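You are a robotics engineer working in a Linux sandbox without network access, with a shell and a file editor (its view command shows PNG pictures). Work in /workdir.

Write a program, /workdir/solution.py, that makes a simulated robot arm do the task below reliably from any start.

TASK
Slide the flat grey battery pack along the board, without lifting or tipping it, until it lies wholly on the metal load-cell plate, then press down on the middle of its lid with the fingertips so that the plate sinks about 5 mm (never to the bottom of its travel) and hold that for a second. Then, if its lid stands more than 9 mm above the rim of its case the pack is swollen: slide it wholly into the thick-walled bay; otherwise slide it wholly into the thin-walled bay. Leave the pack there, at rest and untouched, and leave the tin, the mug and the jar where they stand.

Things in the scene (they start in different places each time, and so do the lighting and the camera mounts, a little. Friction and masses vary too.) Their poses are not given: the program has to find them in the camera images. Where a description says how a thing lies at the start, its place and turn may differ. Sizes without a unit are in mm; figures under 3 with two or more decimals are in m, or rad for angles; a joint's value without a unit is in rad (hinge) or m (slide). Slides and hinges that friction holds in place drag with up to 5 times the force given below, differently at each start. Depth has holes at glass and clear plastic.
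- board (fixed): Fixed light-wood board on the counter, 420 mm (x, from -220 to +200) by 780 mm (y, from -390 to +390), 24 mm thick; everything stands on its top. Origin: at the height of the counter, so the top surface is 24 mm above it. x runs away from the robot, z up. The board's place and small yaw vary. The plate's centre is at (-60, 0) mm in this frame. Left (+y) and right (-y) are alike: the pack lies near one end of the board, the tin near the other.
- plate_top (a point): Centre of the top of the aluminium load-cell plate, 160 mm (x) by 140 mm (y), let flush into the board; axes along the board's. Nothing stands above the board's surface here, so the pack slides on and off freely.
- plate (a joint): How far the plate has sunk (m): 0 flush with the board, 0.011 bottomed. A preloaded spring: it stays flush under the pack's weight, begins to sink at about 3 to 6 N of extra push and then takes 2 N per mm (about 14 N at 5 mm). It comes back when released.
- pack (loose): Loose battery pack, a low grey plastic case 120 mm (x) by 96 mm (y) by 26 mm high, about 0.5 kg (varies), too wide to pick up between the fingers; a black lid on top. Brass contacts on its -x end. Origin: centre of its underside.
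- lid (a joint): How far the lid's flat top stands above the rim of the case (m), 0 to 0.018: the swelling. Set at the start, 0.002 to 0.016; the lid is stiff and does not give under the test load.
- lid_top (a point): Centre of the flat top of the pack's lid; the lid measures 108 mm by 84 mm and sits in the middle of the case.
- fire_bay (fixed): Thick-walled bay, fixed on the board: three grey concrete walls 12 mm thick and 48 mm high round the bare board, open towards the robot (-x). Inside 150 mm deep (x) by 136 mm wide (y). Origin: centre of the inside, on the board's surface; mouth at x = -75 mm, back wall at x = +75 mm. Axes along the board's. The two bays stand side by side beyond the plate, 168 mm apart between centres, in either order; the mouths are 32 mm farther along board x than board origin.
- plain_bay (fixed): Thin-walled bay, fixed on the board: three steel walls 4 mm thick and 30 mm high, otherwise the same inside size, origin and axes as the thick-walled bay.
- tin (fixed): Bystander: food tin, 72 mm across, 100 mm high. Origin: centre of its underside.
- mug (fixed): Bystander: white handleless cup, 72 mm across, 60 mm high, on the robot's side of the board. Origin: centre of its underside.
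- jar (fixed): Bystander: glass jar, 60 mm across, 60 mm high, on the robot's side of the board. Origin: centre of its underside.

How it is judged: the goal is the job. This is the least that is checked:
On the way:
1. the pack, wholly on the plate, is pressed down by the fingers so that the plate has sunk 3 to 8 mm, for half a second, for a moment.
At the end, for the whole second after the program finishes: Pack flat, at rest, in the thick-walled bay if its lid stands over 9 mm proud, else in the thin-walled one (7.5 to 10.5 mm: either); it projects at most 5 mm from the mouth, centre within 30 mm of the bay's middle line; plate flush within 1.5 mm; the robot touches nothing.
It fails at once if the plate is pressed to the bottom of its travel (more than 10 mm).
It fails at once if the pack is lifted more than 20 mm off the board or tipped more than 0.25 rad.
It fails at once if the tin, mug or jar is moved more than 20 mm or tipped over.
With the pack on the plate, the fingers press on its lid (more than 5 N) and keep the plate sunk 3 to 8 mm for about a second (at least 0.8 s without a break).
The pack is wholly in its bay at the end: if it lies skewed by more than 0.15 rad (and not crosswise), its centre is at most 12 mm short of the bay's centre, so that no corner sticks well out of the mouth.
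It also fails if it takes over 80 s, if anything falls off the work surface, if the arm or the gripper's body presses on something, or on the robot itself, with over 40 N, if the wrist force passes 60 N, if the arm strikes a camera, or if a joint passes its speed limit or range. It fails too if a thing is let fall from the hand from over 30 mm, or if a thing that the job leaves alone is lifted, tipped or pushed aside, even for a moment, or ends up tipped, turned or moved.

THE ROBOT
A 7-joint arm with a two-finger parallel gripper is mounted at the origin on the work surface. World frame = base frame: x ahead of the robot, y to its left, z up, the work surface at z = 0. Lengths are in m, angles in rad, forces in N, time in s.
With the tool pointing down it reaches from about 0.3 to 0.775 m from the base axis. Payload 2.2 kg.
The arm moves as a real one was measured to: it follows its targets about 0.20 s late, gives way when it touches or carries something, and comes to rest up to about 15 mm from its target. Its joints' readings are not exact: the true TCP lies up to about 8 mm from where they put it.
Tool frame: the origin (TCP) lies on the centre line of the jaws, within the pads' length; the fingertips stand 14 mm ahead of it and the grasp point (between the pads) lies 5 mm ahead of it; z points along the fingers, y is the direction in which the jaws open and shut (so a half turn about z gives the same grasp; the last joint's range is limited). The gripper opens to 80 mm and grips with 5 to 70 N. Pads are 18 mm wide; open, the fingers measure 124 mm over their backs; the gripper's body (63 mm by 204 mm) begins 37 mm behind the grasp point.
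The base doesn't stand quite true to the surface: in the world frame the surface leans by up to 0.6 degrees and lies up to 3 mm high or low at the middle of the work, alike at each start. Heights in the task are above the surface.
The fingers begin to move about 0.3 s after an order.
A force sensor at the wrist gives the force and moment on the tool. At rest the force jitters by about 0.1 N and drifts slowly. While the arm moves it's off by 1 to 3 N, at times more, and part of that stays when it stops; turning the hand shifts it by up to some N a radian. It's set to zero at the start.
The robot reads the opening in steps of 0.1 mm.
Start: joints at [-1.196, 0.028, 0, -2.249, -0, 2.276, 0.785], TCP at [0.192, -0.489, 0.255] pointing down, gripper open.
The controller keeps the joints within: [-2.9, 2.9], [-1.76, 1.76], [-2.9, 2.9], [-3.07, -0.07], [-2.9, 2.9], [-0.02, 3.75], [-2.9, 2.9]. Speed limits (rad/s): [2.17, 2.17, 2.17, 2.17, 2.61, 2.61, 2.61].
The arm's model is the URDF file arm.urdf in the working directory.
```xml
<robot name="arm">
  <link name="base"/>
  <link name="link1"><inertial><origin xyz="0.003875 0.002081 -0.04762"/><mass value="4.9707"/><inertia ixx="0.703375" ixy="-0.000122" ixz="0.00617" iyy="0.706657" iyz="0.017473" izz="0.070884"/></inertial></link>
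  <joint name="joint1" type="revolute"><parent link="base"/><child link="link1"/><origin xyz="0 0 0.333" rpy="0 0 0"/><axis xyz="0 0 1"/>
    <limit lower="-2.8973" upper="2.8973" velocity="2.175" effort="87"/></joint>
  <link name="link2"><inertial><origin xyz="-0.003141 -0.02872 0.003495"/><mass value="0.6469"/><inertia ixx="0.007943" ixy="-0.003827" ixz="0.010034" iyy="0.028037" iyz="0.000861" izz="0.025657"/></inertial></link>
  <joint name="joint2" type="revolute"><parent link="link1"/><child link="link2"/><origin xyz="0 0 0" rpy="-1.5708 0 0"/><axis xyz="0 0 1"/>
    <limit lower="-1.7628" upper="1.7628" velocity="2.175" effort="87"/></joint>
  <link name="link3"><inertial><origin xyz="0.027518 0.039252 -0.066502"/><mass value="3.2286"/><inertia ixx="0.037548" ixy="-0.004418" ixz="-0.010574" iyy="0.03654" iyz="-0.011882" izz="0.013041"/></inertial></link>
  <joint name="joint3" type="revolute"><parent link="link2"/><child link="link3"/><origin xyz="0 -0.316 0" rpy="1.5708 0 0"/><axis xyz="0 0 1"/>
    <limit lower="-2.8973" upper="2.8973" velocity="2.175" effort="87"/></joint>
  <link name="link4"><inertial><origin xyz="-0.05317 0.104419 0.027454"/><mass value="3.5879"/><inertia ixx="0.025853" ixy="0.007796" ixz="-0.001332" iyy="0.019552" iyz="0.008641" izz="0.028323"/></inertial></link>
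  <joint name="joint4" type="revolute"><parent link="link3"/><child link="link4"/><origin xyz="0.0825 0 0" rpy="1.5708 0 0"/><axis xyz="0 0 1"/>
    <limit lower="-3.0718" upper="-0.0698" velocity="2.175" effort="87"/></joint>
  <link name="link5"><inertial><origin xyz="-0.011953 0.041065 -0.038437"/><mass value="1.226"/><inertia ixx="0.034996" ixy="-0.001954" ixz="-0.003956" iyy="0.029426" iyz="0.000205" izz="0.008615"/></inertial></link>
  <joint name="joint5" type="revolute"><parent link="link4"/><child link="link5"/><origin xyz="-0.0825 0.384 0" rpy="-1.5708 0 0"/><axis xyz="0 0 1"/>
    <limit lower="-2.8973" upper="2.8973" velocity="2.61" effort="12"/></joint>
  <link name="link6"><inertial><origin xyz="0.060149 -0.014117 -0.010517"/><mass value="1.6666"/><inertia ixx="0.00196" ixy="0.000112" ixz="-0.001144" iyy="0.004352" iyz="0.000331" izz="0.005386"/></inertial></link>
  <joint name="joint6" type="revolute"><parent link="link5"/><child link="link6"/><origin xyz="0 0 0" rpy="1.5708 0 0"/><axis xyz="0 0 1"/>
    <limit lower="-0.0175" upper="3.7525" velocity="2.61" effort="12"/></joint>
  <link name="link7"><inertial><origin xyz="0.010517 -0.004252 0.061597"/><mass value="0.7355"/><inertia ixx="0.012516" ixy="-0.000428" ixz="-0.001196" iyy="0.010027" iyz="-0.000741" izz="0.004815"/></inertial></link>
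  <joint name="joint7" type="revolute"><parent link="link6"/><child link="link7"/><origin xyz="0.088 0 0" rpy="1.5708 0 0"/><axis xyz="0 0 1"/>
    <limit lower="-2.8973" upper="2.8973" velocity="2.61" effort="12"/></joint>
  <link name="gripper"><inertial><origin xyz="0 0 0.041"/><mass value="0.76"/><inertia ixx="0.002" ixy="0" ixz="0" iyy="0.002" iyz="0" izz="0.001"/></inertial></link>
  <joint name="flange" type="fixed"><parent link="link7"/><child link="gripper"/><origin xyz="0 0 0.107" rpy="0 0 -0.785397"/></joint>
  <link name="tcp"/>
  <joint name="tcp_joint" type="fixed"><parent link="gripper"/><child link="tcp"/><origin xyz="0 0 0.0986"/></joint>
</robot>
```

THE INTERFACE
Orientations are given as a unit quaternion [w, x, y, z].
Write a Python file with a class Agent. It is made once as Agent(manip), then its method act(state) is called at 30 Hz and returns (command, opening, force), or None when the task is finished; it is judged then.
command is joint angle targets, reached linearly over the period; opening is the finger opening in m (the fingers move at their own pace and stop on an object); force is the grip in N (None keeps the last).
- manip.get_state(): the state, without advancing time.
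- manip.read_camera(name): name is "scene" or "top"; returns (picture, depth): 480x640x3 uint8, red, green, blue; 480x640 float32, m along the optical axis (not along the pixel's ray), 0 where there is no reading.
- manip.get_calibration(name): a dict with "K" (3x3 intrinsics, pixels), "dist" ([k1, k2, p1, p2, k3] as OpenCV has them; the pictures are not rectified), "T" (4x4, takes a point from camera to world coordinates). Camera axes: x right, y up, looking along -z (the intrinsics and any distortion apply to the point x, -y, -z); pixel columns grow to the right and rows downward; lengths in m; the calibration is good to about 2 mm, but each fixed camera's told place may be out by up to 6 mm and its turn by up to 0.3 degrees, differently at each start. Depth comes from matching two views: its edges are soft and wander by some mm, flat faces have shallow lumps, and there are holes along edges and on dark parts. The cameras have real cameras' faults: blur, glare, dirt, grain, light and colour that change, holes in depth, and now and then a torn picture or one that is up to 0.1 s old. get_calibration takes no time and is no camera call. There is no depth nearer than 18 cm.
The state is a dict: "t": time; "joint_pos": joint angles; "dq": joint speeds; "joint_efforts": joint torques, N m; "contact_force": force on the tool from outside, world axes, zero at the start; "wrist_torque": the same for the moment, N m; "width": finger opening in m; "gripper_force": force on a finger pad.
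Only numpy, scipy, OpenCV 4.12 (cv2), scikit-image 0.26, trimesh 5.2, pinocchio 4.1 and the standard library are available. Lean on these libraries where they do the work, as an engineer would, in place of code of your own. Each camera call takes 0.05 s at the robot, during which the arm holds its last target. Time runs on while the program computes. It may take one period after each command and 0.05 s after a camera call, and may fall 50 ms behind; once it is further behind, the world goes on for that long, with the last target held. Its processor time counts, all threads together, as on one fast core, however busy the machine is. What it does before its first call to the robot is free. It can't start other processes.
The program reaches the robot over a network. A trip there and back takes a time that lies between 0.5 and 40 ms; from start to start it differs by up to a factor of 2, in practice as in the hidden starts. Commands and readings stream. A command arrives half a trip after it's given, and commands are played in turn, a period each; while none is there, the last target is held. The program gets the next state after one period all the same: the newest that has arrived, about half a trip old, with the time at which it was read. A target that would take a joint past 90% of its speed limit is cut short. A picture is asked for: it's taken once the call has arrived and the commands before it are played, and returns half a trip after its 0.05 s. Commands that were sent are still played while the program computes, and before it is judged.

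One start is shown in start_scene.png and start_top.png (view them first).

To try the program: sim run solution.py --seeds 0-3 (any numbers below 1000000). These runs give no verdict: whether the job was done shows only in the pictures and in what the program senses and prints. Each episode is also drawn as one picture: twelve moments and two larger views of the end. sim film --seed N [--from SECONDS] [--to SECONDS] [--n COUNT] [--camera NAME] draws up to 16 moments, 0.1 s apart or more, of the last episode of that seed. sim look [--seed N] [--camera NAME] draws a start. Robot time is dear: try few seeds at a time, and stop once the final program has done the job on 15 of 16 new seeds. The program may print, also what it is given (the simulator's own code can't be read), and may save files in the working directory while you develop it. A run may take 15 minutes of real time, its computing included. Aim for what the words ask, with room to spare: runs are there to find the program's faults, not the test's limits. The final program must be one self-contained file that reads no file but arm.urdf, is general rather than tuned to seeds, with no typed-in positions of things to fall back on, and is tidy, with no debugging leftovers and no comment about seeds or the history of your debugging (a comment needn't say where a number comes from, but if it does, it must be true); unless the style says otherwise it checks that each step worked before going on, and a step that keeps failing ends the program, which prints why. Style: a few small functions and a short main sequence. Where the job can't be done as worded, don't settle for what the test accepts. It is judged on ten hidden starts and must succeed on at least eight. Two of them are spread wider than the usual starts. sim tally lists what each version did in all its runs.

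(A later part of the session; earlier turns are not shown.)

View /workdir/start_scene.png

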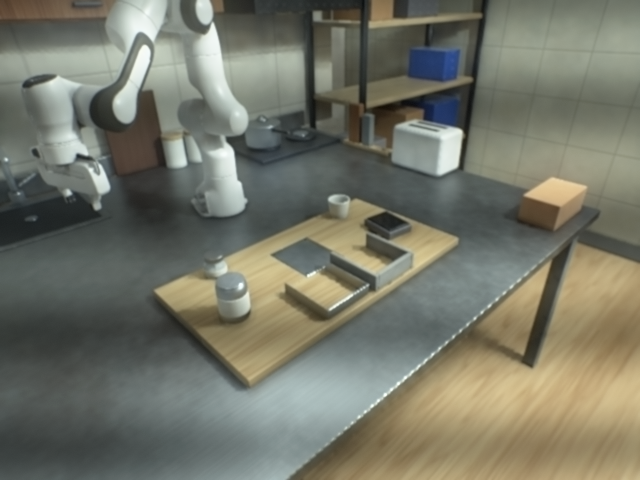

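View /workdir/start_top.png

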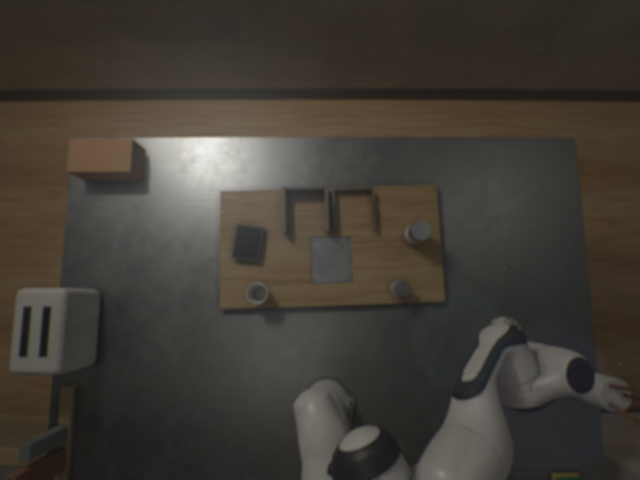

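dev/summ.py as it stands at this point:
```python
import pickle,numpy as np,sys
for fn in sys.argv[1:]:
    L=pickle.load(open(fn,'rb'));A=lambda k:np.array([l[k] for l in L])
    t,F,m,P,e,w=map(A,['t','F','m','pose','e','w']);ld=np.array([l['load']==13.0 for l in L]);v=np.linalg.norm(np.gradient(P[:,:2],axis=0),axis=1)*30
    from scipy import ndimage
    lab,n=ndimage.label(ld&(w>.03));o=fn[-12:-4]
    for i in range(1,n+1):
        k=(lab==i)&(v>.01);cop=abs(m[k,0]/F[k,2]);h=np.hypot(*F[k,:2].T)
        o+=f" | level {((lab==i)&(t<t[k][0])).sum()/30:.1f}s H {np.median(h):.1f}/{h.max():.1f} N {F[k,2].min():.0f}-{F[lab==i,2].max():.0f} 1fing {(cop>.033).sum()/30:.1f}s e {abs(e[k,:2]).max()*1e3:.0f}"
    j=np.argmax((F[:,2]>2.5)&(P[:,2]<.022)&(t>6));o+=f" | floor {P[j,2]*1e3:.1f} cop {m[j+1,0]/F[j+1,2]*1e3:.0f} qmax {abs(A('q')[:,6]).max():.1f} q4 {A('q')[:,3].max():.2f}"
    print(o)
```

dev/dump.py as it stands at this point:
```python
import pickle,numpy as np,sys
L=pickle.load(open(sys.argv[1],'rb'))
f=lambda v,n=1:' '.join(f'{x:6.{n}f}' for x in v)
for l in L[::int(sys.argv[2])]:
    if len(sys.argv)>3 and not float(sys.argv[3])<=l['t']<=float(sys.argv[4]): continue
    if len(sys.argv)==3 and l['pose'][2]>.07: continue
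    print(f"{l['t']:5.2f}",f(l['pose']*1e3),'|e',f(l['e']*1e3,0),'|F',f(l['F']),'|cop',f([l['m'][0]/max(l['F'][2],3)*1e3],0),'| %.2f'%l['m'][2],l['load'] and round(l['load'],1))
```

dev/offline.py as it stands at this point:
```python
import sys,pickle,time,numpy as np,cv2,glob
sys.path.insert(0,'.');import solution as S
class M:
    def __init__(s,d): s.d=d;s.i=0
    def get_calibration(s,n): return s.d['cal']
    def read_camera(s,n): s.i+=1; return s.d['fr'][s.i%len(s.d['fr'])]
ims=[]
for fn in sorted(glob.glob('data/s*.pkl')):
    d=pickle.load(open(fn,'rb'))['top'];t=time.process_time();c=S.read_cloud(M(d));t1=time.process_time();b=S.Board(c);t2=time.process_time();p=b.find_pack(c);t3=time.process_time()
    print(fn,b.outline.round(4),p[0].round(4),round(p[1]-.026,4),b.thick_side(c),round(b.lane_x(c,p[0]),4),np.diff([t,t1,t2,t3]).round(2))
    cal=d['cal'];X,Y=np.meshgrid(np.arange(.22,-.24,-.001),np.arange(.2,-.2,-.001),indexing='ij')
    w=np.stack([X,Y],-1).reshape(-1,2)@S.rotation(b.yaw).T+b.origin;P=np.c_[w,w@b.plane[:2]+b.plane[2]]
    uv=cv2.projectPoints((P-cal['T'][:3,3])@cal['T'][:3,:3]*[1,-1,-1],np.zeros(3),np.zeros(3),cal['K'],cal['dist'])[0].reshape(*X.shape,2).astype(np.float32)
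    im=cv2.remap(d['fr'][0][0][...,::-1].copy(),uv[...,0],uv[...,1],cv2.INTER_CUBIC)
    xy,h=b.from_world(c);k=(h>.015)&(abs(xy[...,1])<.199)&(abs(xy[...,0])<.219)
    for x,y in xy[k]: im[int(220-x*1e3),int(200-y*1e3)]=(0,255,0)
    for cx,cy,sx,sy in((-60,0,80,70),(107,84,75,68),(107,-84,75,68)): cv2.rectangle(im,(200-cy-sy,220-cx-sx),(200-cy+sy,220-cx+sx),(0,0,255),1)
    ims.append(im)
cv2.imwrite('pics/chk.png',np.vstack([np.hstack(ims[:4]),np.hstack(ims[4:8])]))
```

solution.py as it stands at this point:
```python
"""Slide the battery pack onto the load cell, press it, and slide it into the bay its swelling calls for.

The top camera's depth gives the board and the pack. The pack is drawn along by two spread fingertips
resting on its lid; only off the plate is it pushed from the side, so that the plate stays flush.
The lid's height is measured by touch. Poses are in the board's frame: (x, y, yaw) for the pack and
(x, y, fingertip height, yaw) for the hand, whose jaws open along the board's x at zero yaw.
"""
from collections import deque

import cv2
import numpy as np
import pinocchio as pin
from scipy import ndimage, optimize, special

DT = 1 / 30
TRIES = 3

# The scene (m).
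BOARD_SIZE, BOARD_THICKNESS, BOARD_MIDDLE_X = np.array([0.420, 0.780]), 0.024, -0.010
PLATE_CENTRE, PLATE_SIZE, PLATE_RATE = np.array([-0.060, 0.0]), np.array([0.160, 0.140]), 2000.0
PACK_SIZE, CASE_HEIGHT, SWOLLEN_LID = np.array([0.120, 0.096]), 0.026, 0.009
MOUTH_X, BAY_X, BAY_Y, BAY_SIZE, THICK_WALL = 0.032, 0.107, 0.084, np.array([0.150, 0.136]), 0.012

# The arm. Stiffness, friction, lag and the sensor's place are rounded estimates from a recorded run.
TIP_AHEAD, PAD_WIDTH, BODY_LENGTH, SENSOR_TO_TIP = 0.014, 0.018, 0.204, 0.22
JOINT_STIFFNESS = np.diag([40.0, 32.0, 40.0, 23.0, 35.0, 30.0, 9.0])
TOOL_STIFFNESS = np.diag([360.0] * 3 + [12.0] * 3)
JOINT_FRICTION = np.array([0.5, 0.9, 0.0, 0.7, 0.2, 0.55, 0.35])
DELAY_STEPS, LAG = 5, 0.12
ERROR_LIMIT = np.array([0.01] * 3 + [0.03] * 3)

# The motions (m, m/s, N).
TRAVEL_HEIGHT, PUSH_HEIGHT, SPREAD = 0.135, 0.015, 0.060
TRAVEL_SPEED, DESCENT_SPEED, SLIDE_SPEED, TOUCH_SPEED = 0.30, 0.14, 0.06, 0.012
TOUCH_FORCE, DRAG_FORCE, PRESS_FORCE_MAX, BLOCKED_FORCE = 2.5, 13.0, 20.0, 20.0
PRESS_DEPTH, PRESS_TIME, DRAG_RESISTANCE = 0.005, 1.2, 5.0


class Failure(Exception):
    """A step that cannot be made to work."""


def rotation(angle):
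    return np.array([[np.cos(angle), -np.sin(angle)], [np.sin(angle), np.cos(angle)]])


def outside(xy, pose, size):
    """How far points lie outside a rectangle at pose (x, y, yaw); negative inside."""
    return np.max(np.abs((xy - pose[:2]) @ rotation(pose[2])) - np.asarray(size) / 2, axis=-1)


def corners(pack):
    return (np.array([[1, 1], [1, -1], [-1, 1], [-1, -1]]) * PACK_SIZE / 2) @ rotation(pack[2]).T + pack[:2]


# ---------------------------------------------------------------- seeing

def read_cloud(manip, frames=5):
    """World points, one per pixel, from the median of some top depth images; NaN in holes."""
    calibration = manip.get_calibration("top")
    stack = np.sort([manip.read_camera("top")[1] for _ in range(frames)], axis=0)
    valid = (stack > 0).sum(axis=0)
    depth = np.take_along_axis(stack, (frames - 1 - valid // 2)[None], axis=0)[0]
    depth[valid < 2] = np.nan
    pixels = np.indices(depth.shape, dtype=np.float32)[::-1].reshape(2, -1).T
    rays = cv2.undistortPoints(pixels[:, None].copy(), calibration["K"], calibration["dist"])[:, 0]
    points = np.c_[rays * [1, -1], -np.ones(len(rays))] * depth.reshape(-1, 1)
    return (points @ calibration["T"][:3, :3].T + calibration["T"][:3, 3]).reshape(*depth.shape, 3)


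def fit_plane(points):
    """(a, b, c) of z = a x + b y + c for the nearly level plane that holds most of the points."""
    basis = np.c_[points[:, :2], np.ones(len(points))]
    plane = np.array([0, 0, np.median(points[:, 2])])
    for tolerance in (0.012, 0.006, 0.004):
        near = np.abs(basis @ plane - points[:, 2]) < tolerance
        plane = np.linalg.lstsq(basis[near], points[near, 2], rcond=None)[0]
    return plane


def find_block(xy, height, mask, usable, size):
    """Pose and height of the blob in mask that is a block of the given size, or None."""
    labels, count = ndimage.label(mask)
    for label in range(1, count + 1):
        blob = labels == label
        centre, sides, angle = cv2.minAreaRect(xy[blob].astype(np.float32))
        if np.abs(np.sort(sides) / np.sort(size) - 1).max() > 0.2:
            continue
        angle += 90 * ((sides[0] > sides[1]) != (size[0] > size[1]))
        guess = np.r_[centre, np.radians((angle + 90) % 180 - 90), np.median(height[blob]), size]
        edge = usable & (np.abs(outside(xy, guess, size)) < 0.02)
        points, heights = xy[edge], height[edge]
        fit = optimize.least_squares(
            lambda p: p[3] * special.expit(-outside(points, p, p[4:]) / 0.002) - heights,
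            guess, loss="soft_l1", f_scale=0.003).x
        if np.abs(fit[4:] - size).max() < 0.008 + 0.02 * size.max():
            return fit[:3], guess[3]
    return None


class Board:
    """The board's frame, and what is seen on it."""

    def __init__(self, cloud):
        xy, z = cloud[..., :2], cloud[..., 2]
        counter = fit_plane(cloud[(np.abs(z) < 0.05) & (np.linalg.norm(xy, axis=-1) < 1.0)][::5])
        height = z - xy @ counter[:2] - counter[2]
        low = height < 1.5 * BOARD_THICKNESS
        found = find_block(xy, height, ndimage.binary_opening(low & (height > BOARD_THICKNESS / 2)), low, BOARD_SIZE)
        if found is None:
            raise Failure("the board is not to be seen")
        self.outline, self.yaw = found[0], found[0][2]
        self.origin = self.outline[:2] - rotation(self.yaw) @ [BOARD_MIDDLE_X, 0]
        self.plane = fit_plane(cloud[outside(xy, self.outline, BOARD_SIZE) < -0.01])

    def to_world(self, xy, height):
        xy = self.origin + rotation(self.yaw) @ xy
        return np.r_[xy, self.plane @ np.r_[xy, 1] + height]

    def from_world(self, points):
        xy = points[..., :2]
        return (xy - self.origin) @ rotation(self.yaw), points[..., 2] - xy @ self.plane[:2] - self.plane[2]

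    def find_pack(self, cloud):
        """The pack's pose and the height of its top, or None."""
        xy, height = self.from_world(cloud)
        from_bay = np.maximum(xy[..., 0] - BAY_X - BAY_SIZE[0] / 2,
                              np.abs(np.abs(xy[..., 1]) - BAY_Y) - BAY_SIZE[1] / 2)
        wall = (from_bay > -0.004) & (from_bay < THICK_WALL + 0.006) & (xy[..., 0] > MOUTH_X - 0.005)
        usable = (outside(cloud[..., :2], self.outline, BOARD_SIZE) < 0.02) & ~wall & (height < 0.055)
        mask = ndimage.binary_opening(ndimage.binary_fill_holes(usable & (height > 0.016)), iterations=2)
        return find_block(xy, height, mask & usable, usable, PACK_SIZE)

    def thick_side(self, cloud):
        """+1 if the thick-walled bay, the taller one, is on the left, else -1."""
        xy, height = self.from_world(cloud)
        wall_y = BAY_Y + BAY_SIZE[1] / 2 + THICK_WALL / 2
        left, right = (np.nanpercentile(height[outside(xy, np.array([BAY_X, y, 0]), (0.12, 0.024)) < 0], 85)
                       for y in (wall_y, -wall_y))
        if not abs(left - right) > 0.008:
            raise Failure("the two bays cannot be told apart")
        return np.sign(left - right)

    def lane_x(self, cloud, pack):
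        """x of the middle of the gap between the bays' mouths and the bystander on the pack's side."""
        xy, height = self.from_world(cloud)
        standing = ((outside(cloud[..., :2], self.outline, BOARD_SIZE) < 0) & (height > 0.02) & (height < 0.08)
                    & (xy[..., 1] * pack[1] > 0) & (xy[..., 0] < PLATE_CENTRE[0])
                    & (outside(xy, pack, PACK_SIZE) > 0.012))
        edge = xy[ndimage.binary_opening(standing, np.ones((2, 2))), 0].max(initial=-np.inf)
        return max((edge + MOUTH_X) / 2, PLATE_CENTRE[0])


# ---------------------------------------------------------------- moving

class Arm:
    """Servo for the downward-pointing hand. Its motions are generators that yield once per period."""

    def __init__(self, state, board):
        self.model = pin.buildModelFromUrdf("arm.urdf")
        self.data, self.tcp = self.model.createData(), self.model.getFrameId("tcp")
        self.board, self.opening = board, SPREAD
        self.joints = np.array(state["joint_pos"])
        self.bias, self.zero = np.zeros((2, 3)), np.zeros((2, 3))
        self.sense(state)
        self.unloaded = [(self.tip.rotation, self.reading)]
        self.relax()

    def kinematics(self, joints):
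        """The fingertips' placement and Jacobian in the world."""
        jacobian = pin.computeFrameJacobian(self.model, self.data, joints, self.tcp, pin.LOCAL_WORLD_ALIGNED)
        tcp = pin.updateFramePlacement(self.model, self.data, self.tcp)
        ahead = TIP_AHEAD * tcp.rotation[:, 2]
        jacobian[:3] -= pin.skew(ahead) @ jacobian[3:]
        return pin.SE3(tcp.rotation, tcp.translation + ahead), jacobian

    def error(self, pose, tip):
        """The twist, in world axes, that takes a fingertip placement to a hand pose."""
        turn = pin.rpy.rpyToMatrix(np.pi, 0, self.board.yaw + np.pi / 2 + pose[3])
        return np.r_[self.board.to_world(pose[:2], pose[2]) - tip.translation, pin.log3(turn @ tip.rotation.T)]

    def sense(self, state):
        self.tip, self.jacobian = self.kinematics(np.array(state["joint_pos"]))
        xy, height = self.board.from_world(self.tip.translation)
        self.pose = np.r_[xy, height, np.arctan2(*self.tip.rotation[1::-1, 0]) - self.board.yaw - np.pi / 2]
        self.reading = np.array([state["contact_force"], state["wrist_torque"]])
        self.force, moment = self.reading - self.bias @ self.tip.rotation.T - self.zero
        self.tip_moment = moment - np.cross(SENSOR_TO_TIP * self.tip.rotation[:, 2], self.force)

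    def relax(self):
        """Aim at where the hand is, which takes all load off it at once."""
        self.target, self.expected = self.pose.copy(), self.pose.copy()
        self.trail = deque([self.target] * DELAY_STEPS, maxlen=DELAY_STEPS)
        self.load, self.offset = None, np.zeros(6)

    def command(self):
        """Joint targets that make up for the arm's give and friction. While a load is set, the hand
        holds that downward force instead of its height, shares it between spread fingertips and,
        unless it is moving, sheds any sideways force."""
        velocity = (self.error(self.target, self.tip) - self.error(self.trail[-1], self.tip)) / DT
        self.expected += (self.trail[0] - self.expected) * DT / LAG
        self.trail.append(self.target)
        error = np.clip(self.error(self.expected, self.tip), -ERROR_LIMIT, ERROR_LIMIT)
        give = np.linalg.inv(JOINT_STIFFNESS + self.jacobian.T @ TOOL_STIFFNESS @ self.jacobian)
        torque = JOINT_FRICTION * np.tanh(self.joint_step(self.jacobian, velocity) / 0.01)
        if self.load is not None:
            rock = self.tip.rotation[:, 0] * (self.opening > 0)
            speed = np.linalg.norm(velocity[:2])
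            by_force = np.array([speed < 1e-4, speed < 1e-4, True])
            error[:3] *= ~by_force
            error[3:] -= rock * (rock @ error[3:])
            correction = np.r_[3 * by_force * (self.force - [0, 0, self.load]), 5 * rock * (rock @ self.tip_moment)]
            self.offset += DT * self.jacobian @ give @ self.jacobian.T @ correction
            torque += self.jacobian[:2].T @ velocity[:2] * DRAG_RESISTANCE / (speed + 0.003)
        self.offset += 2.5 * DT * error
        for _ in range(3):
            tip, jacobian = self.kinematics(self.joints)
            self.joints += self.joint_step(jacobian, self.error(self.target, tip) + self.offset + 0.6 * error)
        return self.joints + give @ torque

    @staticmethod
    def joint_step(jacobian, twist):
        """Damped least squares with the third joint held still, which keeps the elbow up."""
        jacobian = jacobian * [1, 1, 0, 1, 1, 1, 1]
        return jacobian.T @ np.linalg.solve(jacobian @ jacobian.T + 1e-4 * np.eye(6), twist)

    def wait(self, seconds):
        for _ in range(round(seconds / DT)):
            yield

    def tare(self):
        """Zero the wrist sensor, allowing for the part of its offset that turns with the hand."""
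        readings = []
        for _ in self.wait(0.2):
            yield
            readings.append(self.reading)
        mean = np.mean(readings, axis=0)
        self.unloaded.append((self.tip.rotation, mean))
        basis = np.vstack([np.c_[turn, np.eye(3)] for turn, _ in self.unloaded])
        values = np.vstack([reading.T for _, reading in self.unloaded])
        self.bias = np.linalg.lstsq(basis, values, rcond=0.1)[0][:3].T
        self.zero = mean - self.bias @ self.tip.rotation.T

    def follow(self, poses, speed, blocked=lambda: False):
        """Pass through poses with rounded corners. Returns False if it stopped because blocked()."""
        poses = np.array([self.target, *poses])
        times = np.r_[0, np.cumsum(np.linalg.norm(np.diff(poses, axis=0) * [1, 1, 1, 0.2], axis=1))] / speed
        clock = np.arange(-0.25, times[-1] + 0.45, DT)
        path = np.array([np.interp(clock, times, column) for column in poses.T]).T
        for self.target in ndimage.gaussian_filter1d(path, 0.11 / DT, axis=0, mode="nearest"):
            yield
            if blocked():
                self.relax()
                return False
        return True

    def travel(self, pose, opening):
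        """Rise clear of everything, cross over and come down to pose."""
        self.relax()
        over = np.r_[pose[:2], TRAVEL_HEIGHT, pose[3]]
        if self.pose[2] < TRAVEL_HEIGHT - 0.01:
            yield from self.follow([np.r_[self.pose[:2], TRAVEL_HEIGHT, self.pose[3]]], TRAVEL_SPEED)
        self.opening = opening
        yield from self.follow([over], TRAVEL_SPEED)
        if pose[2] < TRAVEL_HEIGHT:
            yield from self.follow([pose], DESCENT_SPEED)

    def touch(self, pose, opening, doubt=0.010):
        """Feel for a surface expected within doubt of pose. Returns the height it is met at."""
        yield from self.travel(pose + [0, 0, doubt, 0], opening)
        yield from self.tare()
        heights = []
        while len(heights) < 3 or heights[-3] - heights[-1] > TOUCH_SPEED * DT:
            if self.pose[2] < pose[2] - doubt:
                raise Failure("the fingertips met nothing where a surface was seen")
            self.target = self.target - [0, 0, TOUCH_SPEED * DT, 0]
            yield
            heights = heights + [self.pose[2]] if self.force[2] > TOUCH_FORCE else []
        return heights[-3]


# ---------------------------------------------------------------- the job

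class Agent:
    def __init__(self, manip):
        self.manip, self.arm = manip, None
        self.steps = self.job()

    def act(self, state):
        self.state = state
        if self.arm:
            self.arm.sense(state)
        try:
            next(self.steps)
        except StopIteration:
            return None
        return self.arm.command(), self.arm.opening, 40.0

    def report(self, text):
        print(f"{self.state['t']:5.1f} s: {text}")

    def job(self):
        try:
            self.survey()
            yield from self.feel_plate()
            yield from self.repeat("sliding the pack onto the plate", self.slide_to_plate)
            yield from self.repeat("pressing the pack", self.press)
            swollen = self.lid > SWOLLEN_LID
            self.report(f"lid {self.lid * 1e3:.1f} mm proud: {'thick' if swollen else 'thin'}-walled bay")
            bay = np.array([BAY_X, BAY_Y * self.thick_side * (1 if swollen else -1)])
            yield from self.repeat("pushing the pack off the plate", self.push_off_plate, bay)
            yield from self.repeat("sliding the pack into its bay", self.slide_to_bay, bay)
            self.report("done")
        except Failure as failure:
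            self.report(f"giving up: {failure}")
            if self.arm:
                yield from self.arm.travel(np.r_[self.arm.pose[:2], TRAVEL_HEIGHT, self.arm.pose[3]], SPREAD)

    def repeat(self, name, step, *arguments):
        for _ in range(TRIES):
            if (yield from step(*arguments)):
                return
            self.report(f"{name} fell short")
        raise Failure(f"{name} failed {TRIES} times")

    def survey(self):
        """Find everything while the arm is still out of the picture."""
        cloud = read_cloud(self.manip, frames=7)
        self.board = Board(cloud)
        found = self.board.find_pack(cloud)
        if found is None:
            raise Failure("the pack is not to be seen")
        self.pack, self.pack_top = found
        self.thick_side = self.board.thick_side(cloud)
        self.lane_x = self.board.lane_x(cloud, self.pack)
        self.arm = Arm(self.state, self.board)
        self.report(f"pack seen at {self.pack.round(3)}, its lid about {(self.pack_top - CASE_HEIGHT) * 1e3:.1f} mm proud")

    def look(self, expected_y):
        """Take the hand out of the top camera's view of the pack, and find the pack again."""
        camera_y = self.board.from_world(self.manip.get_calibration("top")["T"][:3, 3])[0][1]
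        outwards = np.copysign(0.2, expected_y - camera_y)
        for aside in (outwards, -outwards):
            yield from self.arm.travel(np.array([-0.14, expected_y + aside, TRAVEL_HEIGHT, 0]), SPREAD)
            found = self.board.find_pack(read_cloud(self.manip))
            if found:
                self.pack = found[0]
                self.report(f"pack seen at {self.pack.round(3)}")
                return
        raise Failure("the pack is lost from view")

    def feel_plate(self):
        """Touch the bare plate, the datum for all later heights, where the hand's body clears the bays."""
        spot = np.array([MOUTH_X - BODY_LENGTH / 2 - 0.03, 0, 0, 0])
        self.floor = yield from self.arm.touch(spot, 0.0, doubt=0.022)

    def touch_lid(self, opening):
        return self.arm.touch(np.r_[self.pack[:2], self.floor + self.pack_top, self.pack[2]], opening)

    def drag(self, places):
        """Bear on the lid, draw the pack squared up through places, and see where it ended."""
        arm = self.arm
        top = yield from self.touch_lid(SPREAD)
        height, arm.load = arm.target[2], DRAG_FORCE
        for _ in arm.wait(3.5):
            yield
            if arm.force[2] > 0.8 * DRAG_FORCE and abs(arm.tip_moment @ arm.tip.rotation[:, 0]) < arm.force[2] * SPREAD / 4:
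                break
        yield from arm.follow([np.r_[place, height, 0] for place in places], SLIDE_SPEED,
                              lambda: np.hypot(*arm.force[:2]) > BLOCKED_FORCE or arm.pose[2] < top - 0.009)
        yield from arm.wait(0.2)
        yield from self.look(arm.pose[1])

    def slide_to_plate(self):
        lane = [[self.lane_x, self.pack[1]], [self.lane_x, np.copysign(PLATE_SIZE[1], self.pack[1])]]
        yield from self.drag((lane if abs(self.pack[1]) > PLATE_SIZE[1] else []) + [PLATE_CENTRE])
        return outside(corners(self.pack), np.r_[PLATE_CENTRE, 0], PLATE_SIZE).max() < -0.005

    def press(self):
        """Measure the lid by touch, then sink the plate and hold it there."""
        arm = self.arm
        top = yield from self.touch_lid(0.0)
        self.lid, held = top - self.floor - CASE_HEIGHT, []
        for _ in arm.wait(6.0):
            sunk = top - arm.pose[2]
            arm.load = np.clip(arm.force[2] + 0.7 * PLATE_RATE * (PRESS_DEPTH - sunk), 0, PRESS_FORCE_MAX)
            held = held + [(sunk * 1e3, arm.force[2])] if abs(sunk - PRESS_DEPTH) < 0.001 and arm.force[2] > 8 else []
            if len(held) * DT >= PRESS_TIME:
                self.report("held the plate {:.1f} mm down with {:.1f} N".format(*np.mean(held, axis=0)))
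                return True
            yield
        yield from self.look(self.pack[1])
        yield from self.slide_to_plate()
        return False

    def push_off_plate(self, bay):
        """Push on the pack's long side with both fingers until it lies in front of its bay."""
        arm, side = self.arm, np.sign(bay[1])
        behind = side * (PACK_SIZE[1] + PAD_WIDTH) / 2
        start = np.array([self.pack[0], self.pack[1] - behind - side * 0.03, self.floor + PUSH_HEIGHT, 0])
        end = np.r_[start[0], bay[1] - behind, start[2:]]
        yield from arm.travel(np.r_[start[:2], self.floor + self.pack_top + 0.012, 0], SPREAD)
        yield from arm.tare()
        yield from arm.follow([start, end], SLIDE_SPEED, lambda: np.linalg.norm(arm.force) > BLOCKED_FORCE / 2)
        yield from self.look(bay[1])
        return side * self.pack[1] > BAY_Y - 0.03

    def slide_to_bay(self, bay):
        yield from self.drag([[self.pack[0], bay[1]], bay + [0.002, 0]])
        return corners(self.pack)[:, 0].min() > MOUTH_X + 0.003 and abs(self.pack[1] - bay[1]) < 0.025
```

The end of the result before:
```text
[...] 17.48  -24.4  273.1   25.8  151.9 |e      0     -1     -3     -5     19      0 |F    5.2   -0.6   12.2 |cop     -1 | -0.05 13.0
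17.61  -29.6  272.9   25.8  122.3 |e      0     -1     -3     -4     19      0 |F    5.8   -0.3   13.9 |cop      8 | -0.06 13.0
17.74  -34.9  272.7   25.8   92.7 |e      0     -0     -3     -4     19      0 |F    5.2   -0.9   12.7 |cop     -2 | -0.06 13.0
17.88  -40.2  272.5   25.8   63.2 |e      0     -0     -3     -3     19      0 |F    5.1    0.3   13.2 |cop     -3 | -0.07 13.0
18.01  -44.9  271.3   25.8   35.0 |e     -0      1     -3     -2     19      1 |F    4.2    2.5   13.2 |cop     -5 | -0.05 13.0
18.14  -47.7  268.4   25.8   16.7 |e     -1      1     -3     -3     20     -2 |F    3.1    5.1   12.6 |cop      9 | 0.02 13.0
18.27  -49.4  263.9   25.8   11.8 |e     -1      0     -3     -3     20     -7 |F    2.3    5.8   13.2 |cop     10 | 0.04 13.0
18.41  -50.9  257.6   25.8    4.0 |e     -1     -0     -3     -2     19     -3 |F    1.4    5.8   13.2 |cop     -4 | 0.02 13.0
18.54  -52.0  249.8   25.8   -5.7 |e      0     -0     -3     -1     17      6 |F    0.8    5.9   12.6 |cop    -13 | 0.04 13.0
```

```bash
cd /workdir; python - <<'E'
s=open('solution.py').read()
def rep(a,b):
    global s
    assert s.count(a)==1,a
    s=s.replace(a,b)
a=s.index("    def travel(");b=s.index("    def touch(")
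s=s[:a]+'''    def travel(self, pose, opening):
        """Rise clear of everything, cross over and come down to pose."""
        self.relax()
        rise = np.r_[self.pose[:2], max(self.pose[2], TRAVEL_HEIGHT), self.pose[3]]
        yield from self.follow([rise, np.r_[pose[:2], TRAVEL_HEIGHT, pose[3]]], TRAVEL_SPEED)
        self.opening = opening
        if pose[2] < TRAVEL_HEIGHT:
            yield from self.follow([pose], DESCENT_SPEED)

    def bear(self, load):
        """Bear down until both fingertips carry the load. Returns whether they came to."""
        self.load, steady = load, 0
        for _ in self.wait(4.0):
            yield
            lopsided = abs(self.tip_moment @ self.tip.rotation[:, 0]) > self.force[2] * SPREAD / 4
            steady = 0 if lopsided or self.force[2] < 0.85 * load else steady + 1
            if steady == 3:
                return True
        return False

'''+s[b:]
a=s.index("    def drag(");b=s.index("        return outside(corners")
s=s[:a]+'''    def drag(self, legs):
        """Draw the pack, squared up, through the places of each leg, and see where it ended."""
        arm = self.arm
        top = yield from self.touch_lid(SPREAD)

        def blocked():
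            return np.hypot(*arm.force[:2]) > BLOCKED_FORCE or arm.pose[2] < top - 0.011

        for places in legs:
            poses = [np.r_[place, arm.target[2], 0] for place in places]
            if not ((yield from arm.bear(DRAG_FORCE)) and (yield from arm.follow(poses, SLIDE_SPEED, blocked))):
                break
        yield from self.look(arm.pose[1])

    def slide_to_plate(self):
        """The plate gives once it carries the whole pack, so the fingers settle anew just past that point."""
        y, legs = self.pack[1], [[PLATE_CENTRE]]
        just_on = (PLATE_SIZE[1] - PACK_SIZE[1]) / 2 - 0.007
        if abs(y) > PLATE_SIZE[1] / 2:
            legs.insert(0, [[self.lane_x, y], [self.lane_x, np.copysign(PLATE_SIZE[1] / 2, y)],
                            [PLATE_CENTRE[0], np.copysign(just_on, y)]])
        yield from self.drag(legs)
'''+s[b:]
rep("self.drag([[self.pack[0], bay[1]], bay + [0.002, 0]])","self.drag([[[self.pack[0], bay[1]], bay]])")
open('solution.py','w').write(s)
E
rm data/log_*; cat solution.py dev/tail.py > dev/logged.py; sim run dev/logged.py --seeds 2,4,5 ; python dev/summ.py $(ls -tr data/log_*);python dev/dump.py data/log_3316487.pkl 4 20 26
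```

```text
seed 2: ran (53.74 s, 0.62 s of it while the program computed)
  peaks (forces smoothed over 0.04 s; joint_speed as a share of its limit): {'wrist_N': 16.74, 'joint_speed': 0.42}
  printed:
      0.0 s: pack seen at [0.019 0.272 0.388], its lid about 3.7 mm proud
     25.7 s: pack seen at [-0.061  0.005 -0.06 ]
     32.5 s: held the plate 4.7 mm down with 12.2 N
     32.5 s: lid 4.8 mm proud: thin-walled bay
     40.6 s: pack seen at [-0.06   0.088 -0.021]
     52.0 s: pack seen at [ 0.104  0.085 -0.014]
     52.0 s: done
    data/log_3316487.pkl
seed 4: ran (52.58 s, 0.62 s of it while the program computed)
  peaks (forces smoothed over 0.04 s; joint_speed as a share of its limit): {'wrist_N': 16.69, 'joint_speed': 0.39}
  printed:
      0.0 s: pack seen at [0.026 0.296 0.37 ], its lid about 8.6 mm proud
     24.9 s: pack seen at [-0.062  0.002 -0.063]
     31.6 s: held the plate 4.7 mm down with 12.7 N
     31.6 s: lid 9.4 mm proud: thick-walled bay
     39.7 s: pack seen at [-0.063 -0.079 -0.028]
     50.9 s: pack seen at [ 0.107 -0.085 -0.008]
     50.9 s: done
    data/log_3212871.pkl
seed 5: ran (50.77 s, 0.49 s of it while the program computed)
  peaks (forces smoothed over 0.04 s; joint_speed as a share of its limit): {'wrist_N': 16.78, 'joint_speed': 0.41}
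  printed:
      0.0 s: pack seen at [ 0.007 -0.268 -0.078], its lid about 10.5 mm proud
     23.1 s: pack seen at [-0.061 -0.003  0.046]
     29.8 s: held the plate 4.7 mm down with 14.2 N
     29.8 s: lid 12.0 mm proud: thick-walled bay
     37.9 s: pack seen at [-0.058  0.084 -0.009]
     49.1 s: pack seen at [ 0.103  0.087 -0.016]
     49.1 s: done
    data/log_3302553.pkl
seed 2 drawn, picture: /workdir/pics/film_22_2.png
seed 4 drawn, picture: /workdir/pics/film_22_4.png
seed 5 drawn, picture: /workdir/pics/film_22_5.png
3 run
_3212871 | level 2.4s H 5.6/6.5 N 6-16 1fing 0.4s e 3 | level 1.7s H 5.9/6.5 N 11-14 1fing 0.0s e 5 | floor 6.0 cop 5 qmax 1.4 q4 -1.62
_3316487 | level 2.2s H 5.4/6.4 N 6-16 1fing 0.4s e 4 | level 1.9s H 5.5/6.2 N 11-16 1fing 0.0s e 5 | floor -4.8 cop -14 qmax 0.9 q4 -1.74
_3302553 | level 1.6s H 4.7/5.6 N 7-16 1fing 0.4s e 4 | level 1.7s H 4.5/5.2 N 12-16 1fing 0.0s e 4 | floor 2.6 cop -14 qmax 1.3 q4 -1.82
20.03  -51.9  117.0   25.7    0.7 |e      0      1     -3      4     18     -1 |F   -0.1    5.5   13.7 |cop      1 | 0.03 13.0
20.17  -51.9  108.7   25.7    0.8 |e      0      1     -3      4     18     -1 |F    0.1    5.3   13.2 |cop      6 | 0.05 13.0
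20.30  -51.9  100.5   25.7    0.8 |e      0      1     -3      4     18     -1 |F    0.2    5.2   13.2 |cop      7 | 0.05 13.0
20.43  -51.9   92.5   25.7    0.9 |e      0      1     -3      5     18     -1 |F    0.0    5.4   13.2 |cop      2 | 0.02 13.0
20.57  -51.9   84.6   25.7    1.3 |e      0      1     -3      5     17     -1 |F    0.2    5.2   12.7 |cop      4 | 0.06 13.0
20.70  -52.1   76.7   25.7    1.7 |e      0      1     -3      5     17     -2 |F    0.8    6.1   13.1 |cop     11 | 0.03 13.0
20.83  -52.5   68.7   25.7    1.9 |e      0      1     -3      5     17     -2 |F    0.1    5.3   13.5 |cop     -2 | 0.02 13.0
20.97  -53.3   60.8   25.7    2.2 |e      0      1     -3      5     17     -2 |F    1.2    4.8   13.6 |cop     12 | 0.04 13.0
21.10  -54.3   52.8   25.7    2.4 |e      0      1     -3      5     17     -2 |F    1.0    5.5   13.3 |cop      9 | 0.05 13.0
21.23  -55.5   44.8   25.7    2.7 |e      0      1     -3      6     17     -3 |F    0.3    5.9   12.9 |cop     -6 | 0.03 13.0
21.37  -56.7   36.9   25.6    3.0 |e      0      1     -3      6     17     -3 |F    0.6    5.3   13.1 |cop      1 | 0.04 13.0
21.50  -57.9   29.1   25.5    3.2 |e      0      1     -3      6     17     -3 |F    1.3    5.0   12.8 |cop     15 | 0.03 13.0
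21.63  -59.3   21.6   25.2    2.7 |e      1      1     -3      6     16     -3 |F    1.2    3.2    5.9 |cop    -31 | -0.05 13.0
21.77  -61.9   14.3   23.1    4.0 |e      3      4     -1      7     11     -4 |F    0.9    2.2    9.0 |cop    -42 | -0.08 13.0
21.90  -62.1   13.5   22.7    2.7 |e      2      2     -0      6     11     -3 |F    1.3    0.2    9.8 |cop    -34 | 0.02 13.0
22.03  -62.1   13.6   22.2   -0.5 |e      2      1      0      5     11      0 |F    0.7   -0.0   10.7 |cop    -28 | 0.02 13.0
22.17  -62.0   13.7   21.7   -2.3 |e      2      1      1      4     11      2 |F   -0.6   -0.0   11.7 |cop    -35 | 0.00 13.0
22.30  -62.0   13.7   21.3   -3.2 |e      2      1      1      4     12      3 |F   -1.3    0.2   12.3 |cop    -31 | -0.02 13.0
22.43  -62.0   13.8   21.2   -4.1 |e      2      1      1      3     12      4 |F   -2.0   -0.2   12.6 |cop    -33 | -0.01 13.0
22.57  -61.9   13.8   21.0   -3.9 |e      2      1      2      3     12      4 |F   -2.4   -0.2   12.7 |cop    -31 | 0.01 13.0
22.70  -62.0   13.8   20.9   -3.5 |e      2      1      2      2     13      3 |F   -2.0   -0.1   13.1 |cop    -25 | 0.04 13.0
22.83  -62.0   13.8   20.8   -3.3 |e      2      1      2      2     15      3 |F   -1.6    0.0   13.1 |cop    -17 | 0.05 13.0
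22.97  -62.0   13.8   20.8   -3.0 |e      2      1      2      2     16      3 |F   -1.0   -0.0   13.3 |cop     -5 | 0.07 13.0
23.10  -62.0   13.8   20.8   -2.5 |e      2      1      2      1     16      2 |F   -1.0    0.3   13.4 |cop      1 | 0.14 13.0
23.23  -61.9   13.6   20.8    1.0 |e      2      1      2     -0     16     -1 |F   -1.0    2.5   13.5 |cop      4 | 0.16 13.0
23.37  -61.9   13.1   20.6    5.1 |e      2      0      2     -1     19     -5 |F   -0.5    4.9   13.9 |cop     18 | 0.13 13.0
23.50  -61.7   11.4   20.6    6.7 |e      2     -2      2     -1     20     -7 |F   -0.6    5.0   14.2 |cop     22 | 0.05 13.0
23.63  -61.2    6.4   20.5    4.9 |e      1     -2      2     -1     20     -5 |F   -0.3    4.6   13.9 |cop     28 | 0.03 13.0
23.77  -60.7    1.8   20.6    0.6 |e      1     -0      2     -1     20     -1 |F   -0.3    3.6   14.0 |cop     28 | 0.02 13.0
23.90  -60.7    1.6   20.6    0.2 |e      0      0      0     -1     20      0 |F   -0.5    1.6   13.9 |cop     24 | 0.00 None
24.03  -60.6    1.6   21.1    0.2 |e     -0     -0     -1     -1     19     -0 |F   -1.4    0.4   10.4 |cop      7 | -0.01 None
24.17  -60.7    1.6   26.3    0.2 |e     -0     -0     -5     -1      7     -0 |F    1.3   -0.2    2.9 |cop    -10 | 0.02 None
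24.30  -62.6    1.4   27.0    0.2 |e      2      0     -1     -0     -4     -0 |F    0.3   -0.0   -0.3 |cop      2 | 0.00 None
24.43  -63.4    1.3   33.6    0.2 |e      3      0     10     -0    -12     -0 |F   -0.6   -0.2   -2.2 |cop    -22 | -0.02 None
24.57  -59.7    1.8   60.0   -0.6 |e     -1      1     13      0    -13      1 |F    0.4   -1.4   -1.8 |cop     38 | -0.00 None
24.70  -56.7    6.4  100.9   -2.6 |e     -6      2      3     -0     -2      3 |F   -0.6   -2.9   -1.0 |cop    -40 | 0.01 None
24.83  -62.2   24.9  133.9   -2.7 |e     -8      1    -10     -1     10      3 |F    0.7   -0.2    2.1 |cop     15 | -0.00 None
24.97  -80.3   59.3  141.1    1.9 |e     -2     -4     -9     -3     16     -2 |F    0.2    1.6    0.4 |cop      7 | 0.00 None
25.10 -104.1   97.5  133.4    7.1 |e      8     -8      1      1     -6     -7 |F   -0.5   -0.9   -1.2 |cop    -13 | -0.01 None
25.23 -119.9  131.0  130.9    5.8 |e      9     -5      4      3    -11     -6 |F    0.8    0.4   -0.1 |cop     61 | 0.01 None
25.37 -129.6  159.8  132.9    1.5 |e      6      1      2      2     -5     -1 |F   -1.5    0.4   -0.5 |cop    -85 | 0.00 None
25.50 -133.8  184.7  135.9    0.7 |e      0      0     -1     -3      4     -1 |F   -1.1    1.2    0.9 |cop    -87 | 0.00 None
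25.63 -137.4  197.4  135.0    1.6 |e     -1     -1     -0     -3      5     -2 |F   -0.2    1.2    0.4 |cop     -5 | 0.01 None
```

```bash
cd /workdir; python - <<'E'
s=open('solution.py').read()
def rep(a,b):
    global s
    assert s.count(a)==1,a
    s=s.replace(a,b)
rep("if self.pose[2] < pose[2] - doubt:","if self.pose[2] < pose[2] - 2 * doubt:")
rep("Returns whether they came to.","Returns False if they never do.")
rep('''        for self.target in ndimage.gaussian_filter1d(path, 0.11 / DT, axis=0, mode="nearest"):
''','''        for target in ndimage.gaussian_filter1d(path, 0.11 / DT, axis=0, mode="nearest"):
            self.target = target
''')
a=s.index("    def survey(");b=s.index("    def look(")
s=s[:a]+'''    def survey(self):
        """Find everything while the arm is still out of the picture."""
        for _ in range(TRIES):
            cloud = read_cloud(self.manip, frames=7)
            try:
                self.board = Board(cloud)
                self.pack, self.pack_top = self.board.find_pack(cloud)
                self.thick_side = self.board.thick_side(cloud)
            except Failure as failure:
                self.report(failure)
                continue
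            self.lane_x = self.board.lane_x(cloud, self.pack)
            self.arm = Arm(self.state, self.board)
            self.report(f"pack at {self.pack.round(3)}, lid about {(self.pack_top - CASE_HEIGHT) * 1e3:.0f} mm proud")
            return
        raise Failure(f"making out the scene failed {TRIES} times")

'''+s[b:]
rep('''            found = self.board.find_pack(read_cloud(self.manip))
            if found:
                self.pack = found[0]
                self.report(f"pack seen at {self.pack.round(3)}")
                return
''','''            try:
                self.pack, _ = self.board.find_pack(read_cloud(self.manip))
            except Failure as failure:
                self.report(failure)
                continue
            self.report(f"pack at {self.pack.round(3)}")
            return
''')
rep('''def find_block(xy, height, mask, usable, size):
    """Pose and height of the blob in mask that is a block of the given size, or None."""''','''def find_block(name, xy, height, mask, usable, size):
    """Pose and height of the blob in mask that is a block of the given size."""''')
rep('''            return fit[:3], guess[3]
    return None''','''            return fit[:3], guess[3]
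    raise Failure(f"the {name} is not to be seen")''')
rep('''        found = find_block(xy, height, ndimage.binary_opening(low & (height > BOARD_THICKNESS / 2)), low, BOARD_SIZE)
        if found is None:
            raise Failure("the board is not to be seen")
        self.outline, self.yaw = found[0], found[0][2]
''','''        mask = ndimage.binary_opening(low & (height > BOARD_THICKNESS / 2))
        self.outline, _ = find_block("board", xy, height, mask, low, BOARD_SIZE)
        self.yaw = self.outline[2]
''')
rep("the height of its top, or None.","the height of its top.")
rep("return find_block(xy, height, mask & usable","return find_block(\"pack\", xy, height, mask & usable")
rep("PRESS_DEPTH, PRESS_TIME, DRAG_RESISTANCE = 0.005, 1.2, 5.0","DRAG_RESISTANCE = 5.0\nPRESS_DEPTH, PRESS_TIME = 0.005, 1.2")
rep("# The motions (m, m/s, N).","# The motions (m, m/s, N, s).")
rep("# The scene (m).","# The scene as the task describes it (m, N/m), in the board's frame.")
rep('''            held = held + [(sunk * 1e3, arm.force[2])] if abs(sunk - PRESS_DEPTH) < 0.001 and arm.force[2] > 8 else []
''','''            pressing = abs(sunk - PRESS_DEPTH) < 0.001 and arm.force[2] > 8
            held = held + [(sunk * 1e3, arm.force[2])] if pressing else []
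''')
rep('''        """Measure the lid by touch, then sink the plate and hold it there."""''','''        """Measure the lid by touch, then sink the plate and hold it there; failing that, centre the pack again."""''')
open('solution.py','w').write(s)
E
OMP_NUM_THREADS=1 python dev/offline.py | head -3; awk 'length>120' solution.py; sed -n '215,420p' solution.py; sim run solution.py --seeds 100-103
```

```text
data/s0.pkl [ 0.6002 -0.0061 -0.0798] [-0.0206  0.2852  0.2982] 0.0108 -1.0 -0.0597 [0.33 0.29 0.18]
data/s1.pkl [ 0.5562 -0.0219  0.0705] [ 0.003  -0.2888 -0.304 ] 0.008 -1.0 -0.0526 [0.12 0.32 0.2 ]
data/s2.pkl [ 0.5398  0.0115 -0.0657] [0.019  0.2725 0.3879] 0.0036 -1.0 -0.0517 [0.12 0.29 0.19]
        self.offset += 2.5 * DT * error
        for _ in range(3):
            tip, jacobian = self.kinematics(self.joints)
            self.joints += self.joint_step(jacobian, self.error(self.target, tip) + self.offset + 0.6 * error)
        return self.joints + give @ torque

    @staticmethod
    def joint_step(jacobian, twist):
        """Damped least squares with the third joint held still, which keeps the elbow up."""
        jacobian = jacobian * [1, 1, 0, 1, 1, 1, 1]
        return jacobian.T @ np.linalg.solve(jacobian @ jacobian.T + 1e-4 * np.eye(6), twist)

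    def wait(self, seconds):
        for _ in range(round(seconds / DT)):
            yield

    def tare(self):
        """Zero the wrist sensor, allowing for the part of its offset that turns with the hand."""
        readings = []
        for _ in self.wait(0.2):
            yield
            readings.append(self.reading)
        mean = np.mean(readings, axis=0)
        self.unloaded.append((self.tip.rotation, mean))
        basis = np.vstack([np.c_[turn, np.eye(3)] for turn, _ in self.unloaded])
        values = np.vstack([reading.T for _, reading in self.unloaded])
        self.bias = np.linalg.lstsq(basis, values, rcond=0.1)[0][:3].T
        self.zero = mean - self.bias @ self.tip.rotation.T

    def follow(self, poses, speed, blocked=lambda: False):
        """Pass through poses with rounded corners. Returns False if it stopped because blocked()."""
        poses = np.array([self.target, *poses])
        times = np.r_[0, np.cumsum(np.linalg.norm(np.diff(poses, axis=0) * [1, 1, 1, 0.2], axis=1))] / speed
        clock = np.arange(-0.25, times[-1] + 0.45, DT)
        path = np.array([np.interp(clock, times, column) for column in poses.T]).T
        for target in ndimage.gaussian_filter1d(path, 0.11 / DT, axis=0, mode="nearest"):
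            self.target = target
            yield
            if blocked():
                self.relax()
                return False
        return True

    def travel(self, pose, opening):
        """Rise clear of everything, cross over and come down to pose."""
        self.relax()
        rise = np.r_[self.pose[:2], max(self.pose[2], TRAVEL_HEIGHT), self.pose[3]]
        yield from self.follow([rise, np.r_[pose[:2], TRAVEL_HEIGHT, pose[3]]], TRAVEL_SPEED)
        self.opening = opening
        if pose[2] < TRAVEL_HEIGHT:
            yield from self.follow([pose], DESCENT_SPEED)

    def bear(self, load):
        """Bear down until both fingertips carry the load. Returns False if they never do."""
        self.load, steady = load, 0
        for _ in self.wait(4.0):
            yield
            lopsided = abs(self.tip_moment @ self.tip.rotation[:, 0]) > self.force[2] * SPREAD / 4
            steady = 0 if lopsided or self.force[2] < 0.85 * load else steady + 1
            if steady == 3:
                return True
        return False

    def touch(self, pose, opening, doubt=0.010):
        """Feel for a surface expected within doubt of pose. Returns the height it is met at."""
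        yield from self.travel(pose + [0, 0, doubt, 0], opening)
        yield from self.tare()
        heights = []
        while len(heights) < 3 or heights[-3] - heights[-1] > TOUCH_SPEED * DT:
            if self.pose[2] < pose[2] - 2 * doubt:
                raise Failure("the fingertips met nothing where a surface was seen")
            self.target = self.target - [0, 0, TOUCH_SPEED * DT, 0]
            yield
            heights = heights + [self.pose[2]] if self.force[2] > TOUCH_FORCE else []
        return heights[-3]


# ---------------------------------------------------------------- the job

class Agent:
    def __init__(self, manip):
        self.manip, self.arm = manip, None
        self.steps = self.job()

    def act(self, state):
        self.state = state
        if self.arm:
            self.arm.sense(state)
        try:
            next(self.steps)
        except StopIteration:
            return None
        return self.arm.command(), self.arm.opening, 40.0

    def report(self, text):
        print(f"{self.state['t']:5.1f} s: {text}")

    def job(self):
        try:
            self.survey()
            yield from self.feel_plate()
            yield from self.repeat("sliding the pack onto the plate", self.slide_to_plate)
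            yield from self.repeat("pressing the pack", self.press)
            swollen = self.lid > SWOLLEN_LID
            self.report(f"lid {self.lid * 1e3:.1f} mm proud: {'thick' if swollen else 'thin'}-walled bay")
            bay = np.array([BAY_X, BAY_Y * self.thick_side * (1 if swollen else -1)])
            yield from self.repeat("pushing the pack off the plate", self.push_off_plate, bay)
            yield from self.repeat("sliding the pack into its bay", self.slide_to_bay, bay)
            self.report("done")
        except Failure as failure:
            self.report(f"giving up: {failure}")
            if self.arm:
                yield from self.arm.travel(np.r_[self.arm.pose[:2], TRAVEL_HEIGHT, self.arm.pose[3]], SPREAD)

    def repeat(self, name, step, *arguments):
        for _ in range(TRIES):
            if (yield from step(*arguments)):
                return
            self.report(f"{name} fell short")
        raise Failure(f"{name} failed {TRIES} times")

    def survey(self):
        """Find everything while the arm is still out of the picture."""
        for _ in range(TRIES):
            cloud = read_cloud(self.manip, frames=7)
            try:
                self.board = Board(cloud)
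                self.pack, self.pack_top = self.board.find_pack(cloud)
                self.thick_side = self.board.thick_side(cloud)
            except Failure as failure:
                self.report(failure)
                continue
            self.lane_x = self.board.lane_x(cloud, self.pack)
            self.arm = Arm(self.state, self.board)
            self.report(f"pack at {self.pack.round(3)}, lid about {(self.pack_top - CASE_HEIGHT) * 1e3:.0f} mm proud")
            return
        raise Failure(f"making out the scene failed {TRIES} times")

    def look(self, expected_y):
        """Take the hand out of the top camera's view of the pack, and find the pack again."""
        camera_y = self.board.from_world(self.manip.get_calibration("top")["T"][:3, 3])[0][1]
        outwards = np.copysign(0.2, expected_y - camera_y)
        for aside in (outwards, -outwards):
            yield from self.arm.travel(np.array([-0.14, expected_y + aside, TRAVEL_HEIGHT, 0]), SPREAD)
            try:
                self.pack, _ = self.board.find_pack(read_cloud(self.manip))
            except Failure as failure:
                self.report(failure)
                continue
            self.report(f"pack at {self.pack.round(3)}")
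            return
        raise Failure("the pack is lost from view")

    def feel_plate(self):
        """Touch the bare plate, the datum for all later heights, where the hand's body clears the bays."""
        spot = np.array([MOUTH_X - BODY_LENGTH / 2 - 0.03, 0, 0, 0])
        self.floor = yield from self.arm.touch(spot, 0.0, doubt=0.022)

    def touch_lid(self, opening):
        return self.arm.touch(np.r_[self.pack[:2], self.floor + self.pack_top, self.pack[2]], opening)

    def drag(self, legs):
        """Draw the pack, squared up, through the places of each leg, and see where it ended."""
        arm = self.arm
        top = yield from self.touch_lid(SPREAD)

        def blocked():
            return np.hypot(*arm.force[:2]) > BLOCKED_FORCE or arm.pose[2] < top - 0.011

        for places in legs:
            poses = [np.r_[place, arm.target[2], 0] for place in places]
            if not ((yield from arm.bear(DRAG_FORCE)) and (yield from arm.follow(poses, SLIDE_SPEED, blocked))):
                break
        yield from self.look(arm.pose[1])

    def slide_to_plate(self):
        """The plate gives once it carries the whole pack, so the fingers settle anew just past that point."""
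        y, legs = self.pack[1], [[PLATE_CENTRE]]
        just_on = (PLATE_SIZE[1] - PACK_SIZE[1]) / 2 - 0.007
        if abs(y) > PLATE_SIZE[1] / 2:
            legs.insert(0, [[self.lane_x, y], [self.lane_x, np.copysign(PLATE_SIZE[1] / 2, y)],
                            [PLATE_CENTRE[0], np.copysign(just_on, y)]])
        yield from self.drag(legs)
        return outside(corners(self.pack), np.r_[PLATE_CENTRE, 0], PLATE_SIZE).max() < -0.005

    def press(self):
        """Measure the lid by touch, then sink the plate and hold it there; failing that, centre the pack again."""
        arm = self.arm
        top = yield from self.touch_lid(0.0)
        self.lid, held = top - self.floor - CASE_HEIGHT, []
        for _ in arm.wait(6.0):
            sunk = top - arm.pose[2]
            arm.load = np.clip(arm.force[2] + 0.7 * PLATE_RATE * (PRESS_DEPTH - sunk), 0, PRESS_FORCE_MAX)
            pressing = abs(sunk - PRESS_DEPTH) < 0.001 and arm.force[2] > 8
            held = held + [(sunk * 1e3, arm.force[2])] if pressing else []
            if len(held) * DT >= PRESS_TIME:
                self.report("held the plate {:.1f} mm down with {:.1f} N".format(*np.mean(held, axis=0)))
                return True
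            yield
        yield from self.look(self.pack[1])
        yield from self.slide_to_plate()
        return False

    def push_off_plate(self, bay):
        """Push on the pack's long side with both fingers until it lies in front of its bay."""
        arm, side = self.arm, np.sign(bay[1])
seed 100: ran (52.98 s, 0.53 s of it while the program computed)
  peaks (forces smoothed over 0.04 s; joint_speed as a share of its limit): {'wrist_N': 16.62, 'joint_speed': 0.46}
  printed:
      0.0 s: pack at [ 0.009 -0.266  0.406], lid about 10 mm proud
     24.4 s: pack at [-0.061 -0.005  0.006]
     31.3 s: held the plate 4.7 mm down with 13.6 N
     31.3 s: lid 11.0 mm proud: thick-walled bay
     39.4 s: pack at [-0.06   0.077 -0.023]
     51.3 s: pack at [0.105 0.085 0.01 ]
     51.3 s: done
seed 101: ran (53.3 s, 0.54 s of it while the program computed)
  peaks (forces smoothed over 0.04 s; joint_speed as a share of its limit): {'wrist_N': 16.05, 'joint_speed': 0.38}
  printed:
      0.0 s: pack at [-0.019  0.292 -0.108], lid about 5 mm proud
     25.0 s: pack at [-0.056  0.004 -0.037]
     31.8 s: held the plate 4.7 mm down with 12.7 N
     31.8 s: lid 5.5 mm proud: thin-walled bay
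     39.8 s: pack at [-0.057  0.086 -0.031]
     51.5 s: pack at [0.104 0.086 0.   ]
     51.5 s: done
seed 102: ran (51.39 s, 0.48 s of it while the program computed)
  peaks (forces smoothed over 0.04 s; joint_speed as a share of its limit): {'wrist_N': 16.99, 'joint_speed': 0.47}
  printed:
      0.0 s: pack at [-0.012 -0.271  0.344], lid about 8 mm proud
     23.3 s: pack at [-0.066 -0.005  0.069]
     30.0 s: held the plate 4.7 mm down with 11.8 N
     30.0 s: lid 9.6 mm proud: thick-walled bay
     38.0 s: pack at [-0.07  -0.075 -0.025]
     49.8 s: pack at [ 0.103 -0.083  0.016]
     49.8 s: done
seed 103: ran (50.93 s, 0.85 s of it while the program computed)
  peaks (forces smoothed over 0.04 s; joint_speed as a share of its limit): {'wrist_N': 16.85, 'joint_speed': 0.43}
  printed:
      0.0 s: pack at [-0.019 -0.259 -0.195], lid about 9 mm proud
     22.7 s: pack at [-0.058 -0.004  0.049]
     29.6 s: held the plate 4.7 mm down with 13.3 N
     29.6 s: lid 10.7 mm proud: thick-walled bay
     37.8 s: pack at [-0.056  0.096 -0.033]
     49.2 s: pack at [0.106 0.087 0.003]
     49.2 s: done
seed 100 drawn, picture: /workdir/pics/film_26_100.png
seed 101 drawn, picture: /workdir/pics/film_26_101.png
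seed 102 drawn, picture: /workdir/pics/film_26_102.png
seed 103 drawn, picture: /workdir/pics/film_26_103.png
4 run
```

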